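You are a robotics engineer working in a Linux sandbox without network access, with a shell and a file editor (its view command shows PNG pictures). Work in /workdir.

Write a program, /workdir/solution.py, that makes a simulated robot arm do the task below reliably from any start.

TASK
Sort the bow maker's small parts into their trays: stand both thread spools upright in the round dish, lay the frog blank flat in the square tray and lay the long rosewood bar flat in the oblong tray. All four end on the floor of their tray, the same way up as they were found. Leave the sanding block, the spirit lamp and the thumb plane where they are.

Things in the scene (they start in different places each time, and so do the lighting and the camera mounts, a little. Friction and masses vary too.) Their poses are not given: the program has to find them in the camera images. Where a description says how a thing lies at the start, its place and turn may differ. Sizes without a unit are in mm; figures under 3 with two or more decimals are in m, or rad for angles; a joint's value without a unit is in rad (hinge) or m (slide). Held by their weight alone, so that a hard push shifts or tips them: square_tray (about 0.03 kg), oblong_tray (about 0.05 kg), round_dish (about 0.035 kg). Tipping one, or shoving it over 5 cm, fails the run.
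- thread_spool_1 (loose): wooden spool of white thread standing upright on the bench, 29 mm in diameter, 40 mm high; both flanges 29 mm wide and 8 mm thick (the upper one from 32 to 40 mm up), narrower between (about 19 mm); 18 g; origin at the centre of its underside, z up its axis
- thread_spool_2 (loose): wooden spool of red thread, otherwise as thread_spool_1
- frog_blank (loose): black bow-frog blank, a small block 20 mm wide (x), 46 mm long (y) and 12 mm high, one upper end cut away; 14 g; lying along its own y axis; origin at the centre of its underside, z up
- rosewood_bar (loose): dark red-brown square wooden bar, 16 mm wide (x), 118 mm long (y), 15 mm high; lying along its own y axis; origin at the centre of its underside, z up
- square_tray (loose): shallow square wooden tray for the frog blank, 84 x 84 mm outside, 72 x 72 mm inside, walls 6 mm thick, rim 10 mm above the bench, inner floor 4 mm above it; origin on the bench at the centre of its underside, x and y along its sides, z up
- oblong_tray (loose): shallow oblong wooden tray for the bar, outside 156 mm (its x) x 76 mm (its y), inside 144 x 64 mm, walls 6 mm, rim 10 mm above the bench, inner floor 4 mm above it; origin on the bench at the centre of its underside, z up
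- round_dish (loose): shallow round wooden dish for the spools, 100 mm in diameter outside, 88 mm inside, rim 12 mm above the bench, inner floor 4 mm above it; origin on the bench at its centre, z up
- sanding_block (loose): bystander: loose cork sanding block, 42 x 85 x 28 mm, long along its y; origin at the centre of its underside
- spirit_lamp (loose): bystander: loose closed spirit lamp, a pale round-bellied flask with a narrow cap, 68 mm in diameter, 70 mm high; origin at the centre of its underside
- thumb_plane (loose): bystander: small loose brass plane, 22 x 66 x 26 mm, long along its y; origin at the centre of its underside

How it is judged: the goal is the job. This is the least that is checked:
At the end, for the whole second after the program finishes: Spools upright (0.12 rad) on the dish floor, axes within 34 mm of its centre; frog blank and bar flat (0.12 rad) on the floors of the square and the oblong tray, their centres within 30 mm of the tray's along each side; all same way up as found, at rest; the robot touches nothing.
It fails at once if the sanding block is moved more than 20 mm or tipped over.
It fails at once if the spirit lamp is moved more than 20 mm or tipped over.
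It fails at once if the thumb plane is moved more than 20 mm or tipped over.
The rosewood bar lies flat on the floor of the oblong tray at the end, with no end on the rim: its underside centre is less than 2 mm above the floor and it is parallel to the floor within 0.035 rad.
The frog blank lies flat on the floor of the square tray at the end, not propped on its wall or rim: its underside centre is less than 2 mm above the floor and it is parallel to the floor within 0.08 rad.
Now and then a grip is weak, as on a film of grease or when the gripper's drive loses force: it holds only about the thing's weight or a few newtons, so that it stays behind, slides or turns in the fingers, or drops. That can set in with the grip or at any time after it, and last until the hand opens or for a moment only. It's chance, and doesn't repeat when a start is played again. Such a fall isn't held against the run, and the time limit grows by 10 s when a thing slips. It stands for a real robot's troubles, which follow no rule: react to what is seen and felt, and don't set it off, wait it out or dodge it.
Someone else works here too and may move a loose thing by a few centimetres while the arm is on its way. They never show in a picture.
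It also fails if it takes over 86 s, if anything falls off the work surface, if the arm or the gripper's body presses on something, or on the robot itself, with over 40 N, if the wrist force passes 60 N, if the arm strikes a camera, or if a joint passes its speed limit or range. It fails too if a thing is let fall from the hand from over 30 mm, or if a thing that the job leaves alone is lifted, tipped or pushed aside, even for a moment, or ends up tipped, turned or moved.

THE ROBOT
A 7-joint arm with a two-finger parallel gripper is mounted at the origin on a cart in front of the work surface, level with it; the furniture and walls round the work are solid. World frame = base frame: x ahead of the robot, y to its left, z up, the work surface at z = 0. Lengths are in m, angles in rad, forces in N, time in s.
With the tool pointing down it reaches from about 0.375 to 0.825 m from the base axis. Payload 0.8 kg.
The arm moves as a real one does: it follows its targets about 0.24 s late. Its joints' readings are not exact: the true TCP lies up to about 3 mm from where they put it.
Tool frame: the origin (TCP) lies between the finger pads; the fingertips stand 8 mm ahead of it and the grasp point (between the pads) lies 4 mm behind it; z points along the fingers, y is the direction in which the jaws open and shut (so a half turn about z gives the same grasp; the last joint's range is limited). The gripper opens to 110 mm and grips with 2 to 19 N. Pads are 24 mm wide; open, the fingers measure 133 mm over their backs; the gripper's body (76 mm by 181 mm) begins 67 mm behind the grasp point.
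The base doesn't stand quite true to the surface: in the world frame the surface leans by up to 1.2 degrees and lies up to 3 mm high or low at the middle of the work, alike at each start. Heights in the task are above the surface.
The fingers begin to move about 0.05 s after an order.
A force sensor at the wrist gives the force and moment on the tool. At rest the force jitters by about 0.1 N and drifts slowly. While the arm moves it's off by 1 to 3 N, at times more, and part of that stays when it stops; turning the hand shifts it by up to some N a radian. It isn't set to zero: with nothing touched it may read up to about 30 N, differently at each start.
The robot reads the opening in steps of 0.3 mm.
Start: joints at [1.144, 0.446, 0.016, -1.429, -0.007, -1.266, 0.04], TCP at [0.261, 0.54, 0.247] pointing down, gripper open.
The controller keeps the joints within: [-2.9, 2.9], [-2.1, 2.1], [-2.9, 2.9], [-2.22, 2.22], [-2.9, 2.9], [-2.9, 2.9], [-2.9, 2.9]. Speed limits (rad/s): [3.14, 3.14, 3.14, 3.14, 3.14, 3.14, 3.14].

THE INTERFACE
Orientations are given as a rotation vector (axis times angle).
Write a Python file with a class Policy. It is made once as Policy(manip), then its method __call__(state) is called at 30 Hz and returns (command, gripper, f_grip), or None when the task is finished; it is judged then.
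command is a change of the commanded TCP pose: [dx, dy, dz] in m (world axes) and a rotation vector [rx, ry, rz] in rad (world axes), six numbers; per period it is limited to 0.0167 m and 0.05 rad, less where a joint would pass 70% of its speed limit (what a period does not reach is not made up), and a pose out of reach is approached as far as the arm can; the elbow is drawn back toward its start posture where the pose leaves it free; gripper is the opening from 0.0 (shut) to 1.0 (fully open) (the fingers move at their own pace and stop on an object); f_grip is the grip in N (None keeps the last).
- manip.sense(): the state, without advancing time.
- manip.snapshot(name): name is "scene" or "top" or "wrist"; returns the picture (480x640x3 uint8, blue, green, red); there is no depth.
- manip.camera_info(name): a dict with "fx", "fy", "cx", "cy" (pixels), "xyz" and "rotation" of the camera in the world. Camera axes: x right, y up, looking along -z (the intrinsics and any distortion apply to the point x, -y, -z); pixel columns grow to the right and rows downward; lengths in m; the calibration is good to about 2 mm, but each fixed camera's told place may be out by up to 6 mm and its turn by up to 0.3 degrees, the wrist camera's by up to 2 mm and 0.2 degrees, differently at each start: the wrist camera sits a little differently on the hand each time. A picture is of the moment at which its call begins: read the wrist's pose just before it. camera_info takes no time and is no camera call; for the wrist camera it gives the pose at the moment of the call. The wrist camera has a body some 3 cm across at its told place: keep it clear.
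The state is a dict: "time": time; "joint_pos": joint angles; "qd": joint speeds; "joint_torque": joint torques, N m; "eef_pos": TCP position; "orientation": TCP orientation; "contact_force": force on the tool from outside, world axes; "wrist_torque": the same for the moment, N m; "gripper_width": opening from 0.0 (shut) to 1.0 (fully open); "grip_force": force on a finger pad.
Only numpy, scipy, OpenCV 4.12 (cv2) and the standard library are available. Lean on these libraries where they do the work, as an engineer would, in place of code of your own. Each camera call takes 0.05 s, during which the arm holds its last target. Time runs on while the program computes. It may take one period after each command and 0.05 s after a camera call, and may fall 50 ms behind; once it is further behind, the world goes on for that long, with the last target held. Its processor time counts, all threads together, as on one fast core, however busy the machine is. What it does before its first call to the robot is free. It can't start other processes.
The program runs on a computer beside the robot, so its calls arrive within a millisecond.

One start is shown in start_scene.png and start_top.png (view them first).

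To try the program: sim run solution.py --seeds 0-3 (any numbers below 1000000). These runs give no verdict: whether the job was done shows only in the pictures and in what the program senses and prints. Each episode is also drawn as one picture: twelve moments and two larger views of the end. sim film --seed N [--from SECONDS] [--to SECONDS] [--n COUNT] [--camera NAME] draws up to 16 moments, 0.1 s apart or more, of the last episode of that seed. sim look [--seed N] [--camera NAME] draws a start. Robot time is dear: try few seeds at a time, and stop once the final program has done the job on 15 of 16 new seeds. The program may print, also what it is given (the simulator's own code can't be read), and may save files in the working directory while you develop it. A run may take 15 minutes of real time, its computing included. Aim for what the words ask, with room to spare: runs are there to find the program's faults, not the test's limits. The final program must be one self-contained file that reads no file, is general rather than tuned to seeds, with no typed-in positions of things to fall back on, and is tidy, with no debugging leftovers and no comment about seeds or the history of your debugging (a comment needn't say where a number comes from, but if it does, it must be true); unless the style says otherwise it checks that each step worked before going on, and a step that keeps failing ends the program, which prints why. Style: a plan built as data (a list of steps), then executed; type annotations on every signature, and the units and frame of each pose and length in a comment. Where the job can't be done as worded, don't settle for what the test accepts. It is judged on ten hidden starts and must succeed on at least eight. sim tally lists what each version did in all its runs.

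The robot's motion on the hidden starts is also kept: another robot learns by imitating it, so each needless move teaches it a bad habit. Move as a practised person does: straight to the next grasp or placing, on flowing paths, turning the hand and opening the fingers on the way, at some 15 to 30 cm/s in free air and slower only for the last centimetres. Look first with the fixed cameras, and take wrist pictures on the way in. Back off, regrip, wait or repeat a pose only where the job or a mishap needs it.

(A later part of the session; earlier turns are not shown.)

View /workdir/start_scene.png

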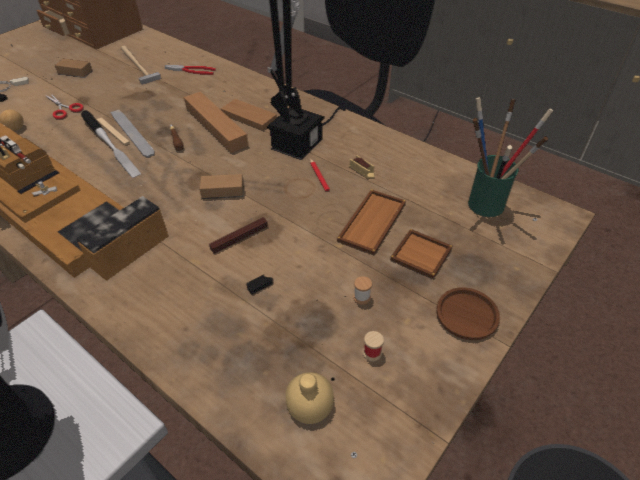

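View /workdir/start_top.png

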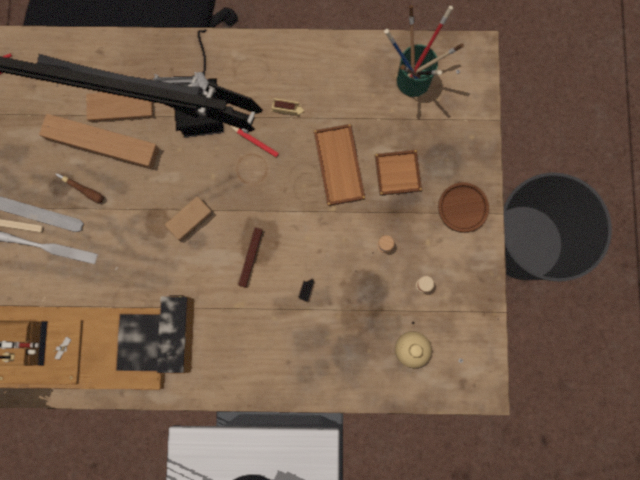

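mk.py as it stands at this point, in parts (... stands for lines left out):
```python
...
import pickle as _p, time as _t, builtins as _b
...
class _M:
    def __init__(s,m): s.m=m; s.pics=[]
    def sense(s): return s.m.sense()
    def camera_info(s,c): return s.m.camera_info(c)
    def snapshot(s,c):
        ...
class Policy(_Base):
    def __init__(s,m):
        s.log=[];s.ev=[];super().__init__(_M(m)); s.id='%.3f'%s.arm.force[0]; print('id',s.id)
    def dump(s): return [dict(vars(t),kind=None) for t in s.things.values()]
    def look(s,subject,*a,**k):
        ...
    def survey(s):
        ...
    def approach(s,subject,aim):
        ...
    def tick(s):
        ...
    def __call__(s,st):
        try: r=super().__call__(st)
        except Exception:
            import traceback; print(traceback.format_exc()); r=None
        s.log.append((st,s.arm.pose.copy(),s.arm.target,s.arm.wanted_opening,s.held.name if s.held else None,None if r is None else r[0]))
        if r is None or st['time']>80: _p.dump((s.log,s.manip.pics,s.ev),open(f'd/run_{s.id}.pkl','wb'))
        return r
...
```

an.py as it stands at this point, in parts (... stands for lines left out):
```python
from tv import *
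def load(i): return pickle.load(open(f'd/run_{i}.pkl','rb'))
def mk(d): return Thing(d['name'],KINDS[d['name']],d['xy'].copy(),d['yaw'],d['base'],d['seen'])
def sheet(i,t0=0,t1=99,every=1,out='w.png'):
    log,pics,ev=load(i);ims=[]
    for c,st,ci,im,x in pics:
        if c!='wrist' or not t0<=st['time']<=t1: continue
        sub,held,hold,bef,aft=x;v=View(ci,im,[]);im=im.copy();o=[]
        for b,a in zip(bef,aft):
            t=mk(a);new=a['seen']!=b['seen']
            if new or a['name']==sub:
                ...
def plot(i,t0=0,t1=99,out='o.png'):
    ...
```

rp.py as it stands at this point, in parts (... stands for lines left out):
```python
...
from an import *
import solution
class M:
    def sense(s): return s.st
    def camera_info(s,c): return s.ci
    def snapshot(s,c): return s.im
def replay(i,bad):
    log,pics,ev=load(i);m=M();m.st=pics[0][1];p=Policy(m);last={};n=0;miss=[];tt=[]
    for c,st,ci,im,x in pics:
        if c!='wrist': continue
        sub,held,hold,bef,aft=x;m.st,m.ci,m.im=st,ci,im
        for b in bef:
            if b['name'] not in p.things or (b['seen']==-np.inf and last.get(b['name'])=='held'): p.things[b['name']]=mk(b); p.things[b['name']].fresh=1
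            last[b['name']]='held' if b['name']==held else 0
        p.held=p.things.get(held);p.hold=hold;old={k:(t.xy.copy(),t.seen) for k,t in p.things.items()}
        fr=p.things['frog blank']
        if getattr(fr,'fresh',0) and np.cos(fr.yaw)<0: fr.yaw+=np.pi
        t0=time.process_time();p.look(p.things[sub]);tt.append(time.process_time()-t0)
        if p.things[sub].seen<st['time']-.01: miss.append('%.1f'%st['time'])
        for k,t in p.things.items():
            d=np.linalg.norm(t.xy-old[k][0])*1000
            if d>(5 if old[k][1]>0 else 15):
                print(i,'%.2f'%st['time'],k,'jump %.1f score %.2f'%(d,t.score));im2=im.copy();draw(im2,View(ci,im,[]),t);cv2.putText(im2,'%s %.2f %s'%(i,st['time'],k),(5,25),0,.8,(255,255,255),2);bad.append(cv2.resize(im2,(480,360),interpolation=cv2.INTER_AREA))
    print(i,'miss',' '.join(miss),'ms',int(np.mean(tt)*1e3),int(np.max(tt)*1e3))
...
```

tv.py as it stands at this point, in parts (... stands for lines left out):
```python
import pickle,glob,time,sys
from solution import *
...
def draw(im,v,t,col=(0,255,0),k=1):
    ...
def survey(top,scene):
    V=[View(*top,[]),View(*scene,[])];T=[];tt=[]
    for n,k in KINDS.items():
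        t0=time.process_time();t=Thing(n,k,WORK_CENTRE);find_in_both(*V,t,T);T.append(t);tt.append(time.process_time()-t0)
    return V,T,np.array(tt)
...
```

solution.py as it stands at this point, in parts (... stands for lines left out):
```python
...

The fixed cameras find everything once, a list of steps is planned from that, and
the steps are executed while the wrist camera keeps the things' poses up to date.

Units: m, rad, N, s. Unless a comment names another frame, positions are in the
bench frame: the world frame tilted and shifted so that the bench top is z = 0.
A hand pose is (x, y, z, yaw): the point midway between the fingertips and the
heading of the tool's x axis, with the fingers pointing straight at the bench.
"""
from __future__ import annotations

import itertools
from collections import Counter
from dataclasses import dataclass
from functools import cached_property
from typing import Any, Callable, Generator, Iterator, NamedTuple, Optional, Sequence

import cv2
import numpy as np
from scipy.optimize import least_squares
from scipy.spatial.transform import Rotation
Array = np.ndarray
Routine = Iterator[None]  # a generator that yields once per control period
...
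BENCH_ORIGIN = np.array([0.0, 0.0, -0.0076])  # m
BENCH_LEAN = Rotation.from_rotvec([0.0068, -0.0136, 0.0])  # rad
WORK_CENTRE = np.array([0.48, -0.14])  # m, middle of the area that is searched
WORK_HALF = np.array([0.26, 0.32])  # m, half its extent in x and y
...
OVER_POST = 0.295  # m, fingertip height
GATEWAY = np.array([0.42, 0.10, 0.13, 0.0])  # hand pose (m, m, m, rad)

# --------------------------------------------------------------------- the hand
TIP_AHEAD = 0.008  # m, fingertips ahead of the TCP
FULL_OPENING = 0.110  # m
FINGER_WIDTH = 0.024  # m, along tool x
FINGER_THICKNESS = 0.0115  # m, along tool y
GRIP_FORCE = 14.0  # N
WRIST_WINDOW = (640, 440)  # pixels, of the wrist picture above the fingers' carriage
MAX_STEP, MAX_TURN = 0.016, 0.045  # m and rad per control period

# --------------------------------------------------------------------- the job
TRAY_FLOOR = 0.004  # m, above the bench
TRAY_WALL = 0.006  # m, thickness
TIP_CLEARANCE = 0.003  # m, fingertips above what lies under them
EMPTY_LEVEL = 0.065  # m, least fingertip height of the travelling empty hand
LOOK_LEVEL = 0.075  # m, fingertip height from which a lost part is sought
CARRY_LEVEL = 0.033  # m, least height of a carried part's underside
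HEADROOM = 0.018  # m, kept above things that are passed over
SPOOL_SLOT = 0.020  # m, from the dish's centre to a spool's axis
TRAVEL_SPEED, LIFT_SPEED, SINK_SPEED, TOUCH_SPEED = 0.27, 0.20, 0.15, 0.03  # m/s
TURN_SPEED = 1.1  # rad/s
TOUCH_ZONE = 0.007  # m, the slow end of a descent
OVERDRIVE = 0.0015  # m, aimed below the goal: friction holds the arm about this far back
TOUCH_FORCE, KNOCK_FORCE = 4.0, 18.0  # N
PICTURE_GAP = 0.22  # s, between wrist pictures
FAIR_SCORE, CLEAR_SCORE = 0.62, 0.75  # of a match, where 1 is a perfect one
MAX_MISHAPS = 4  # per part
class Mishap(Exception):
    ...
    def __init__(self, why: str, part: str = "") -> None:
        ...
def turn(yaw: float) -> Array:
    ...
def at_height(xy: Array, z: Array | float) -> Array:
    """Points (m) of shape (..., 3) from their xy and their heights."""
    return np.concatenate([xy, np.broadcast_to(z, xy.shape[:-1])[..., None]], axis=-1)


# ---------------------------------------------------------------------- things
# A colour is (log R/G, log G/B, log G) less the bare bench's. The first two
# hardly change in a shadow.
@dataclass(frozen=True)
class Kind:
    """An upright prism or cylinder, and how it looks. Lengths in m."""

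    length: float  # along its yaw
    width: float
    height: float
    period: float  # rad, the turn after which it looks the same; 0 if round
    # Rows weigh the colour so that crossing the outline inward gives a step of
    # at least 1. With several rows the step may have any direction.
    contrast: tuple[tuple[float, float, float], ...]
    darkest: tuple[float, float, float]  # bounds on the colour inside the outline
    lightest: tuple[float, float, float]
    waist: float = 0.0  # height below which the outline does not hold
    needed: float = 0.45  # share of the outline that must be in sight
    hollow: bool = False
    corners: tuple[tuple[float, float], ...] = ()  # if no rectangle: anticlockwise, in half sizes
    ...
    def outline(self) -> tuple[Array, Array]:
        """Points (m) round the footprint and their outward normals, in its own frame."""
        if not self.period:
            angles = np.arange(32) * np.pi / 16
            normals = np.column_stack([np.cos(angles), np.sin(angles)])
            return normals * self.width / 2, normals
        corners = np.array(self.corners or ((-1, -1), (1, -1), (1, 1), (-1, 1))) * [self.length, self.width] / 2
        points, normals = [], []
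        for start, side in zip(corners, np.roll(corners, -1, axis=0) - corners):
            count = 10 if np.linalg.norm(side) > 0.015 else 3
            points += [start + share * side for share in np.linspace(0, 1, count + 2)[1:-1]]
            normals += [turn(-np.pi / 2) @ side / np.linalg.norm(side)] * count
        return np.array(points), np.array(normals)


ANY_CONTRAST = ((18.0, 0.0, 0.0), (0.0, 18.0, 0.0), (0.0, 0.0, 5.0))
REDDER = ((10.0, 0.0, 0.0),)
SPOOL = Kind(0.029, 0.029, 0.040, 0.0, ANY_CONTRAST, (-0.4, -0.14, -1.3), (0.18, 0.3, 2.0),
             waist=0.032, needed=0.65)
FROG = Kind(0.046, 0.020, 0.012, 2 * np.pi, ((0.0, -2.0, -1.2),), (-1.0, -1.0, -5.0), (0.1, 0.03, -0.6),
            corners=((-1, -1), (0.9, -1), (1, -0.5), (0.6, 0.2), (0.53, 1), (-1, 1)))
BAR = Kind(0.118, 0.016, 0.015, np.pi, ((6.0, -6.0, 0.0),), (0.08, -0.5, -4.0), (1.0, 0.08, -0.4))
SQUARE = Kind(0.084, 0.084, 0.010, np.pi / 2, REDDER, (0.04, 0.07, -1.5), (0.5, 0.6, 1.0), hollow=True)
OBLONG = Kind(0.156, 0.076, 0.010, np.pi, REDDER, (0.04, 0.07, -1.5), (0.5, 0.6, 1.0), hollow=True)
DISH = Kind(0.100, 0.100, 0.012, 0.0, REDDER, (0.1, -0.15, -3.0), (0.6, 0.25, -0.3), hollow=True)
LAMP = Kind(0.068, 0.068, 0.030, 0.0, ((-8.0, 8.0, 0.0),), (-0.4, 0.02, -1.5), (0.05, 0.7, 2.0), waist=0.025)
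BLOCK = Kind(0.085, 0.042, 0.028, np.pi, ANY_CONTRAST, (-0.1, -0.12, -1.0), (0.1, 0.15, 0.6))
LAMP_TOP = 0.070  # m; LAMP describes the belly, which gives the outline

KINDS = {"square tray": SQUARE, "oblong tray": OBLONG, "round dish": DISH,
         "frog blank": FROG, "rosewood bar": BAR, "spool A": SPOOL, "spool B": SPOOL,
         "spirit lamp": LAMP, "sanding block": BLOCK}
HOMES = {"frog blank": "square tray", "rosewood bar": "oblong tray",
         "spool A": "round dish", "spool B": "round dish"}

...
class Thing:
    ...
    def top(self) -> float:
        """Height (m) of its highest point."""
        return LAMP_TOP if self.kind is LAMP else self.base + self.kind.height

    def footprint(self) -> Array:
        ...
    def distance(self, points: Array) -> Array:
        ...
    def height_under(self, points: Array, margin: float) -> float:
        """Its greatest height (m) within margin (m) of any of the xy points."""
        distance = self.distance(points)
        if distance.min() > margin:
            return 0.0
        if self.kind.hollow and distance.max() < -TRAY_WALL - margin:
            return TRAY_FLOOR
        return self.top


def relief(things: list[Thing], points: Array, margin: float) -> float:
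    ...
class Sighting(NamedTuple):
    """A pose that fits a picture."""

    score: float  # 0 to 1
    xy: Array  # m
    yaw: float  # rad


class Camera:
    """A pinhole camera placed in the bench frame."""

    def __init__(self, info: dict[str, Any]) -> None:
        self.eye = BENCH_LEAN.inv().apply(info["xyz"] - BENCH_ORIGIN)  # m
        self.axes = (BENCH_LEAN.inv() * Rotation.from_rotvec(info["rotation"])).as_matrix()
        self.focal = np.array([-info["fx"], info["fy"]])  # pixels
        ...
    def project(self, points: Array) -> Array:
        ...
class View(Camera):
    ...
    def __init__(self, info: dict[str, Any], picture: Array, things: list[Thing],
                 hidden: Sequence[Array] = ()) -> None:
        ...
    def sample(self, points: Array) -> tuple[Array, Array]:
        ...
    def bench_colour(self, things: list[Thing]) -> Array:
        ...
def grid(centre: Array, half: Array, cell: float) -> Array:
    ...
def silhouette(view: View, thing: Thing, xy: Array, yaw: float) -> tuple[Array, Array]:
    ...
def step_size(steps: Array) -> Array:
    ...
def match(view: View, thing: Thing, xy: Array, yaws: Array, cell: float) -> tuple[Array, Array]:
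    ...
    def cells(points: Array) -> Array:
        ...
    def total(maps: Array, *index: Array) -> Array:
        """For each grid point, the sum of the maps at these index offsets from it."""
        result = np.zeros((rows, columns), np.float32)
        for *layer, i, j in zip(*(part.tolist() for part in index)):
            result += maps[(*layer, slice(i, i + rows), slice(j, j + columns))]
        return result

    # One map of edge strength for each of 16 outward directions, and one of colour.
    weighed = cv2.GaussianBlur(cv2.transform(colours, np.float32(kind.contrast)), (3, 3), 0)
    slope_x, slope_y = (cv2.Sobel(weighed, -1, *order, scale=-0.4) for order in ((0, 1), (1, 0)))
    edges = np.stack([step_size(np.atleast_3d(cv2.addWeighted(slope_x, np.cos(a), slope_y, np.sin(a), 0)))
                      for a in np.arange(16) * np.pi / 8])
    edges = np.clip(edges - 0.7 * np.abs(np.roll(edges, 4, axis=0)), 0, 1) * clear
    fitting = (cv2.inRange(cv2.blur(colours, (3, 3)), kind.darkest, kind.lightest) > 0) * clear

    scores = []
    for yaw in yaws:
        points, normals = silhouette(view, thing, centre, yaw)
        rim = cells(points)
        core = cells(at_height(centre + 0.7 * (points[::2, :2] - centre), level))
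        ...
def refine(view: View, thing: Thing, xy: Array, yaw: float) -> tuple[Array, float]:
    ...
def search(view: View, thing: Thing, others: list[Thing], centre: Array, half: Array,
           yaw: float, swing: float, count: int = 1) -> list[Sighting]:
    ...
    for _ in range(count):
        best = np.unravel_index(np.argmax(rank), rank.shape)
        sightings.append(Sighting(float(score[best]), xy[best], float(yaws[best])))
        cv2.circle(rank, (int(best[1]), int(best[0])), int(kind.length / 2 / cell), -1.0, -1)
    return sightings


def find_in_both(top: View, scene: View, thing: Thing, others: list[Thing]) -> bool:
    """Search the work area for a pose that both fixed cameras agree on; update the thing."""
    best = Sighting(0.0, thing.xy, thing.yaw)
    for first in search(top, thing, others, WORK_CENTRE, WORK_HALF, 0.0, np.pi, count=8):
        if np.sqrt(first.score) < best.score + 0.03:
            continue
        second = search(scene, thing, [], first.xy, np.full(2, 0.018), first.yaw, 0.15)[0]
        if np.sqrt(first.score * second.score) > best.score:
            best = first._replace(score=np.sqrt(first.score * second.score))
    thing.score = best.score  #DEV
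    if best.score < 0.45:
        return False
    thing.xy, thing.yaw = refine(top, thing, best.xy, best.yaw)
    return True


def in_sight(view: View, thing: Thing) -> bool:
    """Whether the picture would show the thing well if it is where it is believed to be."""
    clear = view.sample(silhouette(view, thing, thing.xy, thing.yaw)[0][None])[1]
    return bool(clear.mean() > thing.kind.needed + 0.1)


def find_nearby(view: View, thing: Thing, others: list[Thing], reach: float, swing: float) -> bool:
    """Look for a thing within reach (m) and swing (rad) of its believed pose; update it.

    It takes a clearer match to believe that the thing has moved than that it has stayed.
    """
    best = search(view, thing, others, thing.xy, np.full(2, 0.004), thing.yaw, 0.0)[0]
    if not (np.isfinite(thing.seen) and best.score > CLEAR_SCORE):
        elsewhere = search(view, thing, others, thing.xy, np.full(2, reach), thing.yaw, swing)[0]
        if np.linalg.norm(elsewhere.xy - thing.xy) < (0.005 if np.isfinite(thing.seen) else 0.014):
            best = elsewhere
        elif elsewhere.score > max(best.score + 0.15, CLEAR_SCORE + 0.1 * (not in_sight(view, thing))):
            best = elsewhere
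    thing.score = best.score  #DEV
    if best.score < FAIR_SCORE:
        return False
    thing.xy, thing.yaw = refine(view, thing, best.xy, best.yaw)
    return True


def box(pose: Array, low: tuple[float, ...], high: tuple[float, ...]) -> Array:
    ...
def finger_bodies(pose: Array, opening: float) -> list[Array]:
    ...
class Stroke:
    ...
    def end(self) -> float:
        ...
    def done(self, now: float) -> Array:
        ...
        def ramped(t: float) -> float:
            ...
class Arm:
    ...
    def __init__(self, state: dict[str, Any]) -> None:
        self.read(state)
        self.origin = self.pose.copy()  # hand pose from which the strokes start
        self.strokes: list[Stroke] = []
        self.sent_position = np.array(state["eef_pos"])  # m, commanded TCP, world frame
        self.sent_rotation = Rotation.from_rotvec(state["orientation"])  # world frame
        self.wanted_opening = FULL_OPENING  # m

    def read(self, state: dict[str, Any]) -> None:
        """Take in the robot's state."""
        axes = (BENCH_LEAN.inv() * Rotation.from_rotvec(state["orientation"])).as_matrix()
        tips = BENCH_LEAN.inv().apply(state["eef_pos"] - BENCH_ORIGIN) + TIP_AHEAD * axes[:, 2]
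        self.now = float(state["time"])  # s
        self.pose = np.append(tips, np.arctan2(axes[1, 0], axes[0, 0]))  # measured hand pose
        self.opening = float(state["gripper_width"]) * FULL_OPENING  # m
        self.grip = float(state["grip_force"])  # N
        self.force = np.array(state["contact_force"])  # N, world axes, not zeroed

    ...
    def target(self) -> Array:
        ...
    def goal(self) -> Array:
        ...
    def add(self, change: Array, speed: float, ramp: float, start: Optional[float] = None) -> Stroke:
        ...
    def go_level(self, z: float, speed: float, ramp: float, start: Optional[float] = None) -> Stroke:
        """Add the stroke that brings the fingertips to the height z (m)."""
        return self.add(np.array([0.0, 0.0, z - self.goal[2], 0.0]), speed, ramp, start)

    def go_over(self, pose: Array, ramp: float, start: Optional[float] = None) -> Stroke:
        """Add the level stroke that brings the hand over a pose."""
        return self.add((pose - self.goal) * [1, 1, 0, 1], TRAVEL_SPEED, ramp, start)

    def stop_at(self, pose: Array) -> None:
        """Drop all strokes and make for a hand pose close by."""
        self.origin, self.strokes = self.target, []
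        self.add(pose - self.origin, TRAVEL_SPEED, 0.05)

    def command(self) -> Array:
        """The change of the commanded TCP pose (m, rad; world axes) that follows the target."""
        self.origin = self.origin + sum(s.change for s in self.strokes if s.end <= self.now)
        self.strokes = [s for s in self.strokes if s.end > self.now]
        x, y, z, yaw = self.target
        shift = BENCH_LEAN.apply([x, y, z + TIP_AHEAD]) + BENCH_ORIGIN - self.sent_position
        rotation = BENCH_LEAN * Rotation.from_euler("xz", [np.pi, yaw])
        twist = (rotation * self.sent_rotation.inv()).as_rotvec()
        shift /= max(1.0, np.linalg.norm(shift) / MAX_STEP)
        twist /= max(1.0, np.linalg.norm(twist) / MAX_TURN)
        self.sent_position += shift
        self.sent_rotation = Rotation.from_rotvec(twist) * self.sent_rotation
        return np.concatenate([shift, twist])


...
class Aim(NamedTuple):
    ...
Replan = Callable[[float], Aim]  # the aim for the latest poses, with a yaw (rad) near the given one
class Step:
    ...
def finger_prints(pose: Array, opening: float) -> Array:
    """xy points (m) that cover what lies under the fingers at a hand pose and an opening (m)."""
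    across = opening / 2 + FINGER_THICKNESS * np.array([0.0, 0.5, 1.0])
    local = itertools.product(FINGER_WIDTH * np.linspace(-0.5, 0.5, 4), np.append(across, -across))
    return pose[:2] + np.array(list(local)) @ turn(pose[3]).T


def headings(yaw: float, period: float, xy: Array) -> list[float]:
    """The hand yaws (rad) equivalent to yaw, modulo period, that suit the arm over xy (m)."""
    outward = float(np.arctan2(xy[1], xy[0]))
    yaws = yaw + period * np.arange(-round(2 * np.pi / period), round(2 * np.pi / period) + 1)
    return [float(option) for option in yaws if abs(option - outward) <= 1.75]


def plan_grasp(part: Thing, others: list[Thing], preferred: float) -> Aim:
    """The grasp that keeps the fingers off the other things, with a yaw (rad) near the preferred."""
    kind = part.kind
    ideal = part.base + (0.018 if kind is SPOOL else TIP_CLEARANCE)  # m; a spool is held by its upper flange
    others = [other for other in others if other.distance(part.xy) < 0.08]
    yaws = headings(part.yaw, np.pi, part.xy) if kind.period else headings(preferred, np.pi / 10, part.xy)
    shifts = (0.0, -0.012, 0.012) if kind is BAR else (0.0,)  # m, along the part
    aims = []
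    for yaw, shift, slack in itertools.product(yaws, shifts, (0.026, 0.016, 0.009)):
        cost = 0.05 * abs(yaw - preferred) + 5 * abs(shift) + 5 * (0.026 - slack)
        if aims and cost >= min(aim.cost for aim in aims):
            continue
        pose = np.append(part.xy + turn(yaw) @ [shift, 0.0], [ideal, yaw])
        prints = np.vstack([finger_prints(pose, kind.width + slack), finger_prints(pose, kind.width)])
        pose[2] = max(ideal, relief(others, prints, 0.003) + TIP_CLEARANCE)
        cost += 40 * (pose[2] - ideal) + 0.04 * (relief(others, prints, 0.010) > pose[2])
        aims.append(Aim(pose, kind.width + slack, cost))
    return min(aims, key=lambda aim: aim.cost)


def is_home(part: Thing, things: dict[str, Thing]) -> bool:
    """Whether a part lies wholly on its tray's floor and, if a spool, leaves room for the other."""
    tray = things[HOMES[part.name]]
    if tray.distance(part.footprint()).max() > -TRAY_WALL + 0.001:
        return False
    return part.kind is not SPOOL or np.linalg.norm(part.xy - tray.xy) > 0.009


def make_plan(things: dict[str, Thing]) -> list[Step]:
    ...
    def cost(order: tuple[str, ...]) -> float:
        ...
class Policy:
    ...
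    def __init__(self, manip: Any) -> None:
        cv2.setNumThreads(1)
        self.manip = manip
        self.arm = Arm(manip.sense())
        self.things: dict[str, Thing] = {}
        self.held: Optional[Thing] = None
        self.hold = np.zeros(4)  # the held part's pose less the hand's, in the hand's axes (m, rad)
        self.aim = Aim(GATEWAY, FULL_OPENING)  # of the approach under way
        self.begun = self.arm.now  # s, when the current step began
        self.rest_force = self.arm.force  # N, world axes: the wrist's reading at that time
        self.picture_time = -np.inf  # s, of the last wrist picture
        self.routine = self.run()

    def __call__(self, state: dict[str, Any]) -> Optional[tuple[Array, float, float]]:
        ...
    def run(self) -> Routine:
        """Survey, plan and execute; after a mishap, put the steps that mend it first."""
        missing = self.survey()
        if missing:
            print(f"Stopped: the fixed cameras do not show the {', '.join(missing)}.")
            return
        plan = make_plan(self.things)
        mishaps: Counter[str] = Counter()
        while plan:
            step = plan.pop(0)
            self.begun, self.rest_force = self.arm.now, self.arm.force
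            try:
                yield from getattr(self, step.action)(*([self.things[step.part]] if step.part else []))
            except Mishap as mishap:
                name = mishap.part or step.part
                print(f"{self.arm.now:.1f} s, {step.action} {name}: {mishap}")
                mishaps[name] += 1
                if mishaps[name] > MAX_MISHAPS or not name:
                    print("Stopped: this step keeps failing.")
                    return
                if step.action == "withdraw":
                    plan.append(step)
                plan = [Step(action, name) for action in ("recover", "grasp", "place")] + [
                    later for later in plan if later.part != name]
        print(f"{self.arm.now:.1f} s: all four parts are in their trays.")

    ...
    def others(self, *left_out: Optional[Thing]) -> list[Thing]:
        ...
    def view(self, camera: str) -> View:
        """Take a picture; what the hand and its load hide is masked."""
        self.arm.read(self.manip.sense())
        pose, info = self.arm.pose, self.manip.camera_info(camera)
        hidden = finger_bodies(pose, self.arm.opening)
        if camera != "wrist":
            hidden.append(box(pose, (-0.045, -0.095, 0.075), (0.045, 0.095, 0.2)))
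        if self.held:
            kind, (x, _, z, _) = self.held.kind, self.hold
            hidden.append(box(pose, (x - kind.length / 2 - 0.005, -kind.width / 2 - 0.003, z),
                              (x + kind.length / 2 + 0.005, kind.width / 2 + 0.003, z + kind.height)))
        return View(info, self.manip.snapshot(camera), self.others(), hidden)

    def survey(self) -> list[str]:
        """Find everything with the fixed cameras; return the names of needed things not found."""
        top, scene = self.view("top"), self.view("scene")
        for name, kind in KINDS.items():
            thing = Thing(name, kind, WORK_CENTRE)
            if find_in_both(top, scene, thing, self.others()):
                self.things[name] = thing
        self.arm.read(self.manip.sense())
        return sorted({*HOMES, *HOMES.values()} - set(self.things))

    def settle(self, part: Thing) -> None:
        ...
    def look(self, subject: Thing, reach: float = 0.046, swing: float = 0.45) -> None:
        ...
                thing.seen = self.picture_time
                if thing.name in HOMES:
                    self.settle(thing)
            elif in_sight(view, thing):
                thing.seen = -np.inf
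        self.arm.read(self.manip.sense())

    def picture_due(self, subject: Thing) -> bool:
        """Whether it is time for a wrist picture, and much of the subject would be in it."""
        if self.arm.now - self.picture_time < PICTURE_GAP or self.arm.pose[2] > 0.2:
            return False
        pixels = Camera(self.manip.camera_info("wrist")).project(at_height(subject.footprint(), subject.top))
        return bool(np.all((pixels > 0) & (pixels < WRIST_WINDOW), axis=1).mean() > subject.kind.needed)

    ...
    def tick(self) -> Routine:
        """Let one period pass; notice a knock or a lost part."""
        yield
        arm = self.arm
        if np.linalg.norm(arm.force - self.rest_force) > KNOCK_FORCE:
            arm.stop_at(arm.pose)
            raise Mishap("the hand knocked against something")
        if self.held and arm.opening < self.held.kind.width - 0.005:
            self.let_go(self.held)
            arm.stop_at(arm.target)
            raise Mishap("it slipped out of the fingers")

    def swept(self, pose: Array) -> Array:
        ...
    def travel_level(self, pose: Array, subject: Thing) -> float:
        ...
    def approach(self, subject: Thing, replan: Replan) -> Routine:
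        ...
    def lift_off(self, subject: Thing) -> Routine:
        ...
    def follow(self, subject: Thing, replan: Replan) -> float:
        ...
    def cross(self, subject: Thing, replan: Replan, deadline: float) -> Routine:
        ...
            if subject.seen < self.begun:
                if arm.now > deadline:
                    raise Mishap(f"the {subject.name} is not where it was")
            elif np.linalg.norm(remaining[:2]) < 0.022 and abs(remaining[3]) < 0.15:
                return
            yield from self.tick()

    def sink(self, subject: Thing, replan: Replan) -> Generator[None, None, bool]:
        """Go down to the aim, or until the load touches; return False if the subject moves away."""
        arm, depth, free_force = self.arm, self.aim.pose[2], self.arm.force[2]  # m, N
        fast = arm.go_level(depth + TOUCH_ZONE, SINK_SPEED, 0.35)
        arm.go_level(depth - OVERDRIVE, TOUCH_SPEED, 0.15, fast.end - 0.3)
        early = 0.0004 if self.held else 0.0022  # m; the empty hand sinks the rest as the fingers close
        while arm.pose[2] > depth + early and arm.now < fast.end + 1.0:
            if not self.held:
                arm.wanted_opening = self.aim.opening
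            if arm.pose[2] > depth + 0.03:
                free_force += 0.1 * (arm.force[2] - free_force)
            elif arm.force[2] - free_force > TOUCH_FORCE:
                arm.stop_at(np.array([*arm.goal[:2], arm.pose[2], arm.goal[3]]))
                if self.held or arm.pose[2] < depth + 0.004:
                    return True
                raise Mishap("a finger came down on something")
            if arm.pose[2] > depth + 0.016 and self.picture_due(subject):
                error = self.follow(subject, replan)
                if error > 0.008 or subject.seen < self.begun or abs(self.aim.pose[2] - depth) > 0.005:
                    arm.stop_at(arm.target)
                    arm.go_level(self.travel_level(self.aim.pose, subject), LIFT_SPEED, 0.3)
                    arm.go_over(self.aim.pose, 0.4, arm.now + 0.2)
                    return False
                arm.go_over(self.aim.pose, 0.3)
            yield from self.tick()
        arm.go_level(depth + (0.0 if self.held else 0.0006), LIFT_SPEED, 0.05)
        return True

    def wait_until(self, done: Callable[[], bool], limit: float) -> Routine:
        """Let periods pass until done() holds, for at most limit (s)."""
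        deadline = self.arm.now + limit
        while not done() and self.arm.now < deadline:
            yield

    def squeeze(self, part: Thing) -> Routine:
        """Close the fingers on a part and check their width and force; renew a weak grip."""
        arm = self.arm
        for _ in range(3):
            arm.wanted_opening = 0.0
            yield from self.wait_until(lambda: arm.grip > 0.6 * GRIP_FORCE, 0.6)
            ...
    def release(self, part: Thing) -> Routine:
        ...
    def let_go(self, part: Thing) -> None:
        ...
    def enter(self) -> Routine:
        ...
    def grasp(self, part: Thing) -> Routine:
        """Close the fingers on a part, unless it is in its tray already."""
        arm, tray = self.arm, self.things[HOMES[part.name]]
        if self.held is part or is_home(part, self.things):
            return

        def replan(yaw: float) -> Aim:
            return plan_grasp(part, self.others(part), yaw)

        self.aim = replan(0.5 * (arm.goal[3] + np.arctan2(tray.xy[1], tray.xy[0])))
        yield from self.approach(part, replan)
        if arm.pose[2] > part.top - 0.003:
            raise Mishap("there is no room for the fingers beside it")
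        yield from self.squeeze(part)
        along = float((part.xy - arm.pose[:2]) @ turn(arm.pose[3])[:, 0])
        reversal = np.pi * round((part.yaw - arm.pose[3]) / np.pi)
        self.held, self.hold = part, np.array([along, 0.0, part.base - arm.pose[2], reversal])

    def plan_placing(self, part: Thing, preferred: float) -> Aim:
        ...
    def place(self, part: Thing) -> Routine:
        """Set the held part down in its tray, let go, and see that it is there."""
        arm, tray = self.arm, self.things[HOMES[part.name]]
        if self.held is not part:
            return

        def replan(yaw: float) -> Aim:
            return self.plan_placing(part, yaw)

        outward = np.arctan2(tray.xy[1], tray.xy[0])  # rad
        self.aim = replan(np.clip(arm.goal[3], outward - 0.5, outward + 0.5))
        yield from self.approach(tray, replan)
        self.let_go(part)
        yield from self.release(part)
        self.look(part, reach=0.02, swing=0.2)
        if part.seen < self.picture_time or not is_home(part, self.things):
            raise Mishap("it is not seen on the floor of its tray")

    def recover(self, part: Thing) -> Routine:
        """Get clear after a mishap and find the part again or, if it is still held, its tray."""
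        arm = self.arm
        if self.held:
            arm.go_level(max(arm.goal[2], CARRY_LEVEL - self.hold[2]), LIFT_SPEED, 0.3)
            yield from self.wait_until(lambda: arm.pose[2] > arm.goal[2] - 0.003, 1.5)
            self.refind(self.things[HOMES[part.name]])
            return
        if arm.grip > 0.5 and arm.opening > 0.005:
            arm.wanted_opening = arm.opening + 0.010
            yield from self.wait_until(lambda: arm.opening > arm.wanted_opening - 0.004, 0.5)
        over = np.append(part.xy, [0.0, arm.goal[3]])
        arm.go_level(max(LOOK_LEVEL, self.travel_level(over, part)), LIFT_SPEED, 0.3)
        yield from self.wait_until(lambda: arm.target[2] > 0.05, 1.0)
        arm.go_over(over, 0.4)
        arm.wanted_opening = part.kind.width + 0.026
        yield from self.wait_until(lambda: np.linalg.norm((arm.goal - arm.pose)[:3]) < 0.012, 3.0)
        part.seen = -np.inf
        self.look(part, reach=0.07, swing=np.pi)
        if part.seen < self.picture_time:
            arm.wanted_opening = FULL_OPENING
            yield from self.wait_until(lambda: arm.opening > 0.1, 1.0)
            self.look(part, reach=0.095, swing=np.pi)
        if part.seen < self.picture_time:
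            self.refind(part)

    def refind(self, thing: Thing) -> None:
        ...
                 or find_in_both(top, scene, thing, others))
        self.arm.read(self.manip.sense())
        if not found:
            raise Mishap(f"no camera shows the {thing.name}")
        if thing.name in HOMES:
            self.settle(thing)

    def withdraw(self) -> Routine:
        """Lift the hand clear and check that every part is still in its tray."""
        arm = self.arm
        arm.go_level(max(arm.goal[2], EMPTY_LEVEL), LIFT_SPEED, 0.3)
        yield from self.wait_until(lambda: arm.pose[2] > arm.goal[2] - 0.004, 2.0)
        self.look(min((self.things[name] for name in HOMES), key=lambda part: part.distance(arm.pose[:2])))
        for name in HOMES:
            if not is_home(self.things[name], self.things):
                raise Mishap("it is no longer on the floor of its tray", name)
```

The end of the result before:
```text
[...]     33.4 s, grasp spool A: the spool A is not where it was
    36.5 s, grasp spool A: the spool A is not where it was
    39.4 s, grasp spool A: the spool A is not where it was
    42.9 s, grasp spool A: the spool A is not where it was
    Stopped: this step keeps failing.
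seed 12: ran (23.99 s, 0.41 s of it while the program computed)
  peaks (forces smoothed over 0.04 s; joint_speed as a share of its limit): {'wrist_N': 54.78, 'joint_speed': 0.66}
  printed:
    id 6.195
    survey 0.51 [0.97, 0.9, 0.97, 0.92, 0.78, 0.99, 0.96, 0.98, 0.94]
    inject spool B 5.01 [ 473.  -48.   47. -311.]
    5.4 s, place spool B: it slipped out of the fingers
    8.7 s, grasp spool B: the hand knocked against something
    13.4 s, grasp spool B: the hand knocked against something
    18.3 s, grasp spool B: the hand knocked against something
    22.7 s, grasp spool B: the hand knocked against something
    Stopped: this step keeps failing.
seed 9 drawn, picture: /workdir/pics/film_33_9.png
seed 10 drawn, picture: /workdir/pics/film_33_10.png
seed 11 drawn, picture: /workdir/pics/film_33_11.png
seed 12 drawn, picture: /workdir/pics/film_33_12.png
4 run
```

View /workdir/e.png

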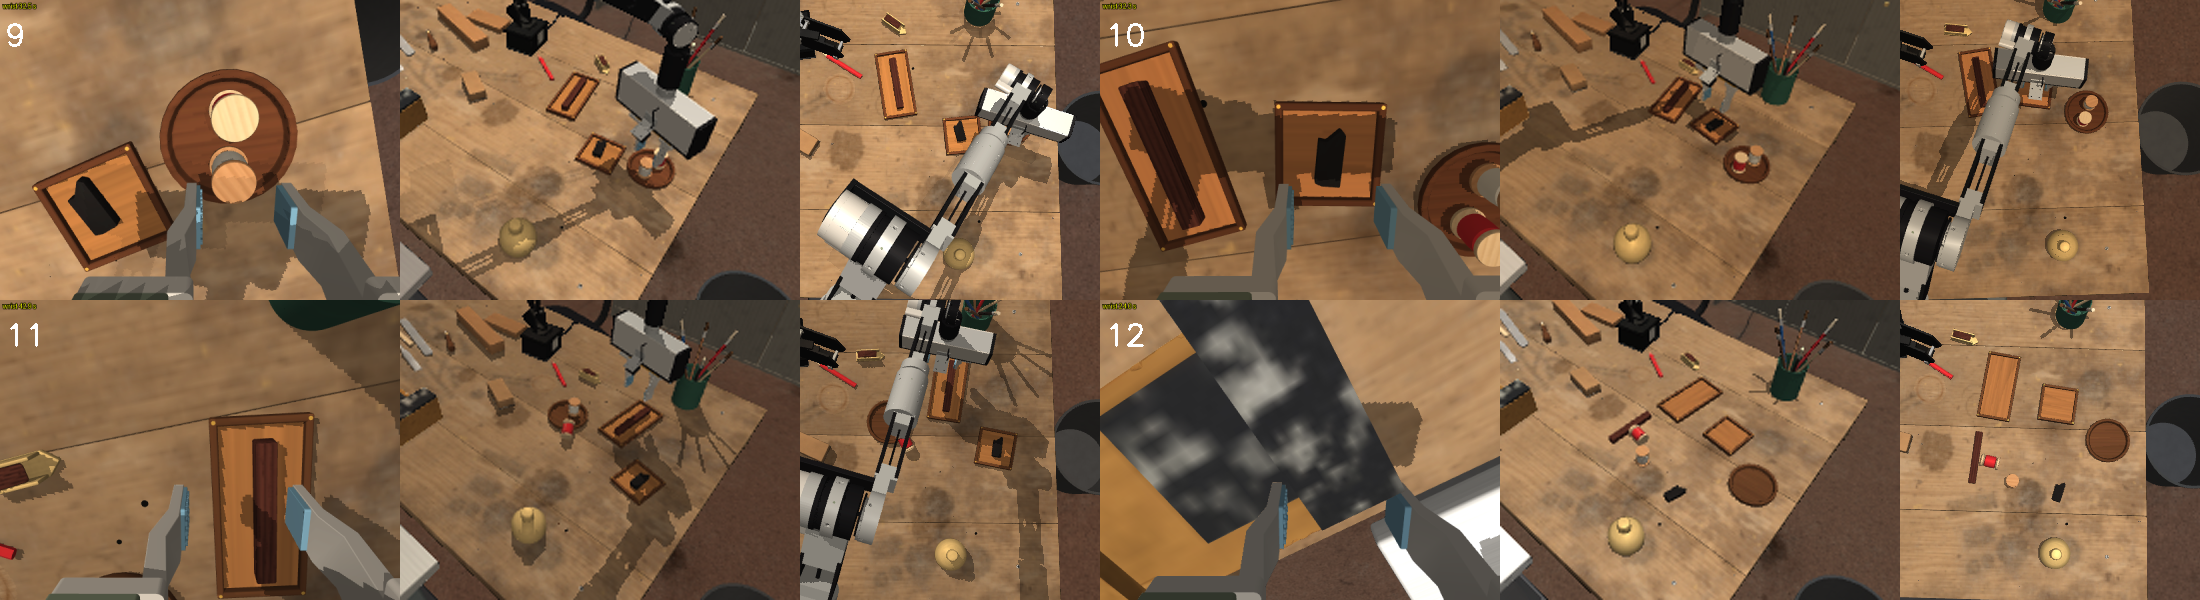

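```bash
cd /workdir; python3 - <<'E'
s=open('solution.py').read()
def rep(a,b):
    global s
    assert s.count(a)==1,(s.count(a),a)
    s=s.replace(a,b)
def cut(a,b,new):
    global s
    i=s.index(a);j=s.index(b,i) if b else len(s);s=s[:i]+new+s[j:]
rep("GRIP_FORCE = 14.0","GRIP_FORCE = 11.0")
rep("heading of the tool's x axis, with the fingers pointing straight at the bench.","heading of the tool's x axis. The fingers point straight at the bench, except\nwhen the hand is pitched to stand a fallen spool up.")
rep("count = 10 if np.linalg.norm(side) > 0.015 else 3","count = 10 if np.linalg.norm(side) > 0.015 else round(np.linalg.norm(side) / 0.003)")
rep("    hollow: bool = False\n","    core: float = 0.7  # share of its size within which the colour holds\n    hollow: bool = False\n")
rep("centre + 0.7 * (points","centre + kind.core * (points")
rep("FROG = Kind(",'''# A spool on its side: the outline lies at about the axis, and its yaw points to the upper end.
FALLEN = Kind(0.040, 0.029, 0.018, np.pi, ANY_CONTRAST, (-0.5, -1.0, -2.0), (2.5, -0.1, 2.0),
              waist=0.011, needed=0.65, core=0.35,
              corners=((-1, -1), (-0.6, -1), (-0.6, -0.75), (0.6, -0.75), (0.6, -1), (1, -1),
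                       (1, 1), (0.6, 1), (0.6, 0.75), (-0.6, 0.75), (-0.6, 1), (-1, 1)))
FROG = Kind(''')
rep("(-0.4, 0.02, -1.5), (0.05, 0.7, 2.0), waist=0.025)","(-0.4, 0.02, -1.5), (0.05, 0.7, 2.0),\n            waist=0.025, overtop=0.040)")
rep("LAMP_TOP = 0.070  # m; LAMP describes the belly, which gives the outline\n","")
rep("waist=0.011, needed","waist=0.011, overtop=0.011, needed")
rep("    needed: float = 0.45","    overtop: float = 0.0  # how far a rounded thing rises above the outline's height\n    needed: float = 0.45")
rep("return LAMP_TOP if self.kind is LAMP else self.base + self.kind.height","return self.base + self.kind.height + self.kind.overtop")
rep("def find_in_both(top: View, scene: View, thing: Thing, others: list[Thing]) -> bool:\n    \"\"\"Search the work area for a pose that both fixed cameras agree on; update the thing.\"\"\"",
    "def find_in_both(top: View, scene: View, thing: Thing, others: list[Thing], least: float) -> float:\n    \"\"\"Search the work area for a pose that both fixed cameras agree on; update the thing.\n\n    Returns the score, or 0 if it is below least.\n    \"\"\"")
rep('''    if best.score < 0.45:
        return False
    thing.xy, thing.yaw = refine(top, thing, best.xy, best.yaw)
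    return True''','''    if best.score < least:
        return 0.0
    thing.xy, thing.yaw = refine(top, thing, best.xy, best.yaw)
    return best.score''')
rep("reach: float, swing: float) -> bool:","reach: float, swing: float) -> float:")
rep("    It takes a clearer match","    Returns the score, or 0 if it is not found.\n    It takes a clearer match")
rep('''        return False
    thing.xy, thing.yaw = refine(view, thing, best.xy, best.yaw)
    return True''','''        return 0.0
    thing.xy, thing.yaw = refine(view, thing, best.xy, best.yaw)
    return best.score''')
rep("if find_in_both(top, scene, thing, self.others()):","if find_in_both(top, scene, thing, self.others(), 0.5):")
# arm pitch
rep("        self.read(state)\n        self.origin","        self.pose = np.zeros(4)  # measured hand pose\n        self.read(state)\n        self.origin")
rep("        self.strokes: list[Stroke] = []\n","        self.strokes: list[Stroke] = []\n        self.pitchings: list[Stroke] = []  # their changes are angles (rad) about the jaws' axis\n")
rep("        self.pose = np.append(tips, np.arctan2(axes[1, 0], axes[0, 0]))  # measured hand pose\n","        self.pose = np.append(tips, np.unwrap([self.pose[3], np.arctan2(axes[0, 1], -axes[1, 1])])[1])\n")
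rep('''    def stop_at(self''','''    def go_pitch(self, pitch: float, start: float) -> Stroke:
        """From a time (s), swing the fingers to point forward by pitch (rad) from straight down."""
        change = pitch - sum(stroke.change for stroke in self.pitchings) + np.zeros(1)
        self.pitchings.append(Stroke(start, max(abs(change[0]) / PITCH_SPEED, 0.02), 0.4, change))
        return self.pitchings[-1]

    def stop_at(self''')
rep('''        shift = BENCH_LEAN.apply([x, y, z + TIP_AHEAD]) + BENCH_ORIGIN - self.sent_position
        rotation = BENCH_LEAN * Rotation.from_euler("xz", [np.pi, yaw])
''','''        pitch = sum(stroke.done(self.now)[0] for stroke in self.pitchings)
        rotation = BENCH_LEAN * Rotation.from_euler("xyz", [np.pi, -pitch, yaw])
        tcp = BENCH_LEAN.apply([x, y, z]) + BENCH_ORIGIN - rotation.apply([0.0, 0.0, TIP_AHEAD])
        shift = tcp - self.sent_position
''')
rep("TURN_SPEED = 1.1  # rad/s","TURN_SPEED, PITCH_SPEED = 1.1, 0.7  # rad/s\nSTANDING_PITCH = 1.19  # rad; a spool turned this far from lying rocks onto its base when let go")
rep('''    yaws = headings(part.yaw, np.pi, part.xy) if kind.period else headings(preferred, np.pi / 10, part.xy)
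    shifts = (0.0, -0.012, 0.012) if kind is BAR else (0.0,)  # m, along the part
''','''    shifts = (0.0, -0.012, 0.012) if kind is BAR else (0.0,)  # m, along the part
    if kind is FALLEN:  # by its upper flange, which must be on the side of the hand that is pitched up
        yaws, shifts = headings(part.yaw, 2 * np.pi, part.xy, 2.7), (0.012,)
        if not yaws:
            raise Mishap("the wrist cannot turn far enough to stand it up")
    elif kind is SPOOL:
        yaws = headings(preferred, np.pi / 10, part.xy)
    else:
        yaws = headings(part.yaw, np.pi, part.xy)
''')
rep('''def headings(yaw: float, period: float, xy: Array) -> list[float]:
    """The hand yaws (rad) equivalent to yaw, modulo period, that suit the arm over xy (m)."""''','''def headings(yaw: float, period: float, xy: Array, limit: float = 1.75) -> list[float]:
    """The hand yaws (rad) equal to yaw modulo period that are within limit of outward at xy (m)."""''')
rep("    yaws = yaw + period * np.arange(-round(2 * np.pi / period), round(2 * np.pi / period) + 1)\n    return [float(option) for option in yaws if abs(option - outward) <= 1.75]",
"    counts = np.arange(np.ceil((outward - limit - yaw) / period), (outward + limit - yaw) / period)\n    return (yaw + period * counts).tolist()")
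rep('''def is_home(''','''def plan_standing(here: Array, others: list[Thing]) -> Array:
    """The hand pose near here at which a spool can be stood on bare bench with the hand pitched.

    The hand points across the line from the base, where the wrist can pitch it that far.
    """
    poses = [np.array([x, y, 0.0, np.arctan2(y, x) + side * np.pi / 2]) for side in (-1, 1)
             for x, y in grid(WORK_CENTRE + [0.02, -0.08], np.array([0.08, 0.16]), 0.02).reshape(-1, 2)]
    poses.sort(key=lambda pose: np.linalg.norm(pose[:2] - here[:2]) + 0.06 * abs(pose[3] - here[3]))
    fingers = grid(np.array([-0.01, 0.0]), np.array([0.03, 0.04]), 0.01).reshape(-1, 2)  # m, hand axes
    body = grid(np.array([-0.12, 0.0]), np.array([0.08, 0.10]), 0.02).reshape(-1, 2)  # m, hand axes
    for pose in poses:
        if (relief(others, pose[:2] + fingers @ turn(pose[3]).T, 0.01) == 0
                and relief(others, pose[:2] + body @ turn(pose[3]).T, 0.02) <= BAR.height + TRAY_FLOOR):
            return pose
    raise Mishap("there is no room to stand it up")


def is_home(''')
rep("    if tray.distance(part.footprint()).max() > -TRAY_WALL + 0.001:","    if part.kind is FALLEN or tray.distance(part.footprint()).max() > -TRAY_WALL + 0.001:")
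rep('for action in ("recover", "grasp", "place")]','for action in ("recover", "stand_up", "grasp", "place")]')
rep("z + kind.height)))","z + kind.height + kind.overtop)))") if False else None
rep('''        if self.held and arm.opening < self.held.kind.width - 0.005:
''','''        if self.held and arm.grip > 0.2 and arm.opening > self.held.kind.width - 0.005:
            self.last_held = arm.pose[:2]
        if self.held and arm.opening < self.held.kind.width - 0.005:
''')
rep("        self.aim = Aim(GATEWAY","        self.last_held = self.arm.pose[:2]  # m, where a part was last felt between the fingers\n        self.aim = Aim(GATEWAY")
cut("        part.seen = -np.inf\n        self.look(part, reach=0.07","    def withdraw(",'''        if self.identify(part, self.wrist_finder(0.07)):
            return
        arm.wanted_opening = FULL_OPENING
        yield from self.wait_until(lambda: arm.opening > 0.1, 1.0)
        if not self.identify(part, self.wrist_finder(0.095)):
            self.refind(part)

    def stand_up(self, spool: Thing) -> Routine:
        """If a spool has fallen over, pick it up, pitch the hand and set it on its base."""
        arm = self.arm
        if spool.kind is not FALLEN or self.held:
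            return
        yield from self.grasp(spool)
        pose, level = plan_standing(arm.goal, self.others()), 0.09  # m; the body clears the spirit lamp
        along, up = self.hold[0] - FALLEN.length / 2, self.hold[2]  # m, of the spool's lowest edge
        depth = -along * np.sin(STANDING_PITCH) - up * np.cos(STANDING_PITCH)  # m
        try:
            rise = arm.go_level(level, LIFT_SPEED, 0.3)
            crossing = arm.go_over(pose, 0.4, rise.end - 0.3)
            swing = arm.go_pitch(STANDING_PITCH, max(rise.end - 0.2, crossing.end - 0.9))
            while arm.now < swing.end:
                yield from self.tick()
            yield from self.lower(depth)
            self.let_go(spool)
            spool.kind, spool.base = SPOOL, 0.0
            arm.wanted_opening = SPOOL.width + 0.03
            yield from self.wait_until(lambda: arm.opening > arm.wanted_opening - 0.004, 1.0)
        except Mishap:
            yield from self.straighten(level)
            raise
        yield from self.straighten(level)

''')
rep('''    def wait_until(''','''    def straighten(self, level: float) -> Routine:
        """Lift the pitched hand to a fingertip height (m) and point it down again."""
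        rise = self.arm.go_level(level, LIFT_SPEED, 0.3)
        swing = self.arm.go_pitch(0.0, rise.end - 0.3)
        yield from self.wait_until(lambda: self.arm.now > swing.end, 3.0)

    def wait_until(''')
cut("    def sink(","    def straighten(",'''    def sink(self, subject: Thing, replan: Replan) -> Generator[None, None, bool]:
        """Go down to the aim with an eye on the subject; return False if that moves away."""
        arm, depth = self.arm, self.aim.pose[2]
        for _ in self.lower(depth):
            if not self.held:
                arm.wanted_opening = self.aim.opening
            if arm.pose[2] > depth + 0.016 and self.picture_due(subject):
                error = self.follow(subject, replan)
                if error > 0.008 or subject.seen < self.begun or abs(self.aim.pose[2] - depth) > 0.005:
                    arm.stop_at(arm.target)
                    arm.go_level(self.travel_level(self.aim.pose, subject), LIFT_SPEED, 0.3)
                    arm.go_over(self.aim.pose, 0.4, arm.now + 0.2)
                    return False
                arm.go_over(self.aim.pose, 0.3)
            yield
        return True

    def lower(self, depth: float) -> Routine:
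        """Bring the fingertips down to a height (m), slowly at the end, or until the load touches."""
        arm, free_force = self.arm, self.arm.force[2]  # N
        fast = arm.go_level(depth + TOUCH_ZONE, SINK_SPEED, 0.35)
        arm.go_level(depth - OVERDRIVE, TOUCH_SPEED, 0.15, fast.end - 0.3)
        early = 0.0004 if self.held else 0.0022  # m; the empty hand sinks the rest as the fingers close
        while arm.pose[2] > depth + early and arm.now < fast.end + 1.0:
            if arm.pose[2] > depth + 0.03:
                free_force += 0.1 * (arm.force[2] - free_force)
            elif arm.force[2] - free_force > TOUCH_FORCE:
                arm.stop_at(np.array([*arm.goal[:2], arm.pose[2], arm.goal[3]]))
                if self.held or arm.pose[2] < depth + 0.004:
                    return
                raise Mishap("a finger came down on something")
            yield from self.tick()
        arm.go_level(depth + (0.0 if self.held else 0.0006), LIFT_SPEED, 0.05)

''')
rep('''    def picture_due(''','''    def identify(self, thing: Thing, find: Finder) -> bool:
        """Search for a lost thing, if a spool both upright and fallen; say whether it was found."""
        kinds = (SPOOL, FALLEN) if thing.kind in (SPOOL, FALLEN) else (thing.kind,)
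        guesses = [replace(thing, kind=kind, seen=-np.inf) for kind in kinds]
        scores = [find(guess, self.others(thing)) for guess in guesses]
        self.arm.read(self.manip.sense())
        print("identify", thing.name, scores, [(round(g.score, 2), g.xy.round(3)) for g in guesses])  #DEV
        if not max(scores):
            return False
        best = guesses[int(np.argmax(scores))]
        # A toppling spool moves toward its upper end.
        if best.kind is FALLEN and (best.xy - self.last_held) @ turn(best.yaw)[:, 0] < 0:
            best.yaw += np.pi
        thing.kind, thing.xy, thing.yaw, thing.seen = best.kind, best.xy, best.yaw, -np.inf
        if thing.name in HOMES:
            self.settle(thing)
        return True

    def wrist_finder(self, reach: float) -> Finder:
        """Take a wrist picture; the result searches it within reach (m) of a thing's believed place."""
        view = self.view("wrist")
        return lambda thing, others: find_nearby(view, thing, others, reach, np.pi)

    def refind(self, thing: Thing) -> None:
        """Look for a lost thing with the fixed cameras: both together, then each near its place."""
        scene, top = self.view("scene"), self.view("top")
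        finders: list[Finder] = [
            lambda guess, others: find_in_both(top, scene, guess, others, CLEAR_SCORE),
            lambda guess, others: find_nearby(top, guess, others, 0.09, np.pi),
            lambda guess, others: find_nearby(scene, guess, others, 0.09, np.pi)]
        if not any(self.identify(thing, find) for find in finders):
            raise Mishap(f"no camera shows the {thing.name}")

    def picture_due(''')
rep("from dataclasses import dataclass\n","from dataclasses import dataclass, replace\n")
rep("class Camera:","Finder = Callable[[Thing, list[Thing]], float]  # updates a thing among others; returns the score\n\n\nclass Camera:")
rep("        self.aim = replan(0.5 * (arm.goal[3] + np.arctan2(tray.xy[1], tray.xy[0])))","        outward = np.arctan2(tray.xy[1], tray.xy[0])  # rad\n        self.aim = replan(0.5 * (arm.goal[3] + outward))")
open('solution.py','w').write(s)
m=open('mk.py').read()
m=m.replace("if r is None or st['time']>80: _p.dump((s.log,s.manip.pics,s.ev),open(f'd/run_{s.id}.pkl','wb'))","""if r is None:
            for q in s.manip.pics: q[3]=cv2.imencode('.png',q[3],[cv2.IMWRITE_PNG_COMPRESSION,1])[1]
            _p.dump((s.log,s.manip.pics[:110],s.ev),open(f'd/run_{s.id}.pkl','wb'))""")
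open('mk.py','w').write(m)
m=open('an.py').read()
m=m.replace("def load(i): return pickle.load(open(f'd/run_{i}.pkl','rb'))","""def load(i):
    log,pics,ev=pickle.load(open(f'd/run_{i}.pkl','rb'))
    for q in pics:
        if q[3].ndim<3: q[3]=cv2.imdecode(q[3],1)
    return log,pics,ev""").replace("KINDS[d['name']]","(FALLEN if d.get('fallen') else KINDS[d['name']])").replace("        sub,held,hold,bef,aft=x;","        sub,held,hold,bef,aft=x or ('?',0,0,[],[]);")
open('an.py','w').write(m)
E
sed -i "s/dict(vars(t),kind=None)/dict(vars(t),kind=None,fallen=t.kind is FALLEN)/" mk.py; sed -i "s/find_in_both(\*V,t,T)/find_in_both(*V,t,T,0)/" tv.py; sed -i "s/if c!='wrist': continue/if c!='wrist' or x is None: continue/" rp.py
python3 - <<'E'
from an import *
log,pics,ev=load('6.195')
T=[mk(d) for d in pics[0][4]]
ims=[]
for k,(c,st,ci,im,x) in enumerate(pics):
    if 5.5<st['time']<7.8:
        v=View(ci,im,T);im=im.copy();o=[]
        for kind,col in((SPOOL,(0,0,255)),(FALLEN,(0,255,0))):
            t=Thing('s',kind,np.array([.47,-.09]));t0=time.process_time();b=search(v,t,[u for u in T if u.name!='spool B'],t.xy,np.full(2,.07),0,np.pi)[0];t.xy,t.yaw=refine(v,t,b.xy,b.yaw);draw(im,v,t,col);o.append((round(b.score,2),(t.xy*1000).round(),round(t.yaw,2),round(time.process_time()-t0,2)))
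        print(c,st['time'],o);ims.append(im)
cv2.imwrite('w.png',np.vstack([np.hstack(ims[:2]),np.hstack(ims[2:4])]))
E
```

View /workdir/w.png

```text
wrist 6.175 [(0.52, array([ 463., -114.]), np.float64(-0.0), 0.02), (0.84, array([ 480., -116.]), np.float64(1.45), 0.03)]
wrist 6.6583 [(0.53, array([435., -33.]), np.float64(0.0), 0.02), (0.83, array([ 482., -124.]), np.float64(1.37), 0.03)]
scene 6.7083 [(0.51, array([ 499., -118.]), np.float64(0.0), 0.01), (0.88, array([ 488., -116.]), np.float64(1.29), 0.03)]
top 6.7583 [(0.78, array([467., -68.]), np.float64(0.0), 0.01), (0.8, array([ 534., -127.]), np.float64(-1.59), 0.03)]
```

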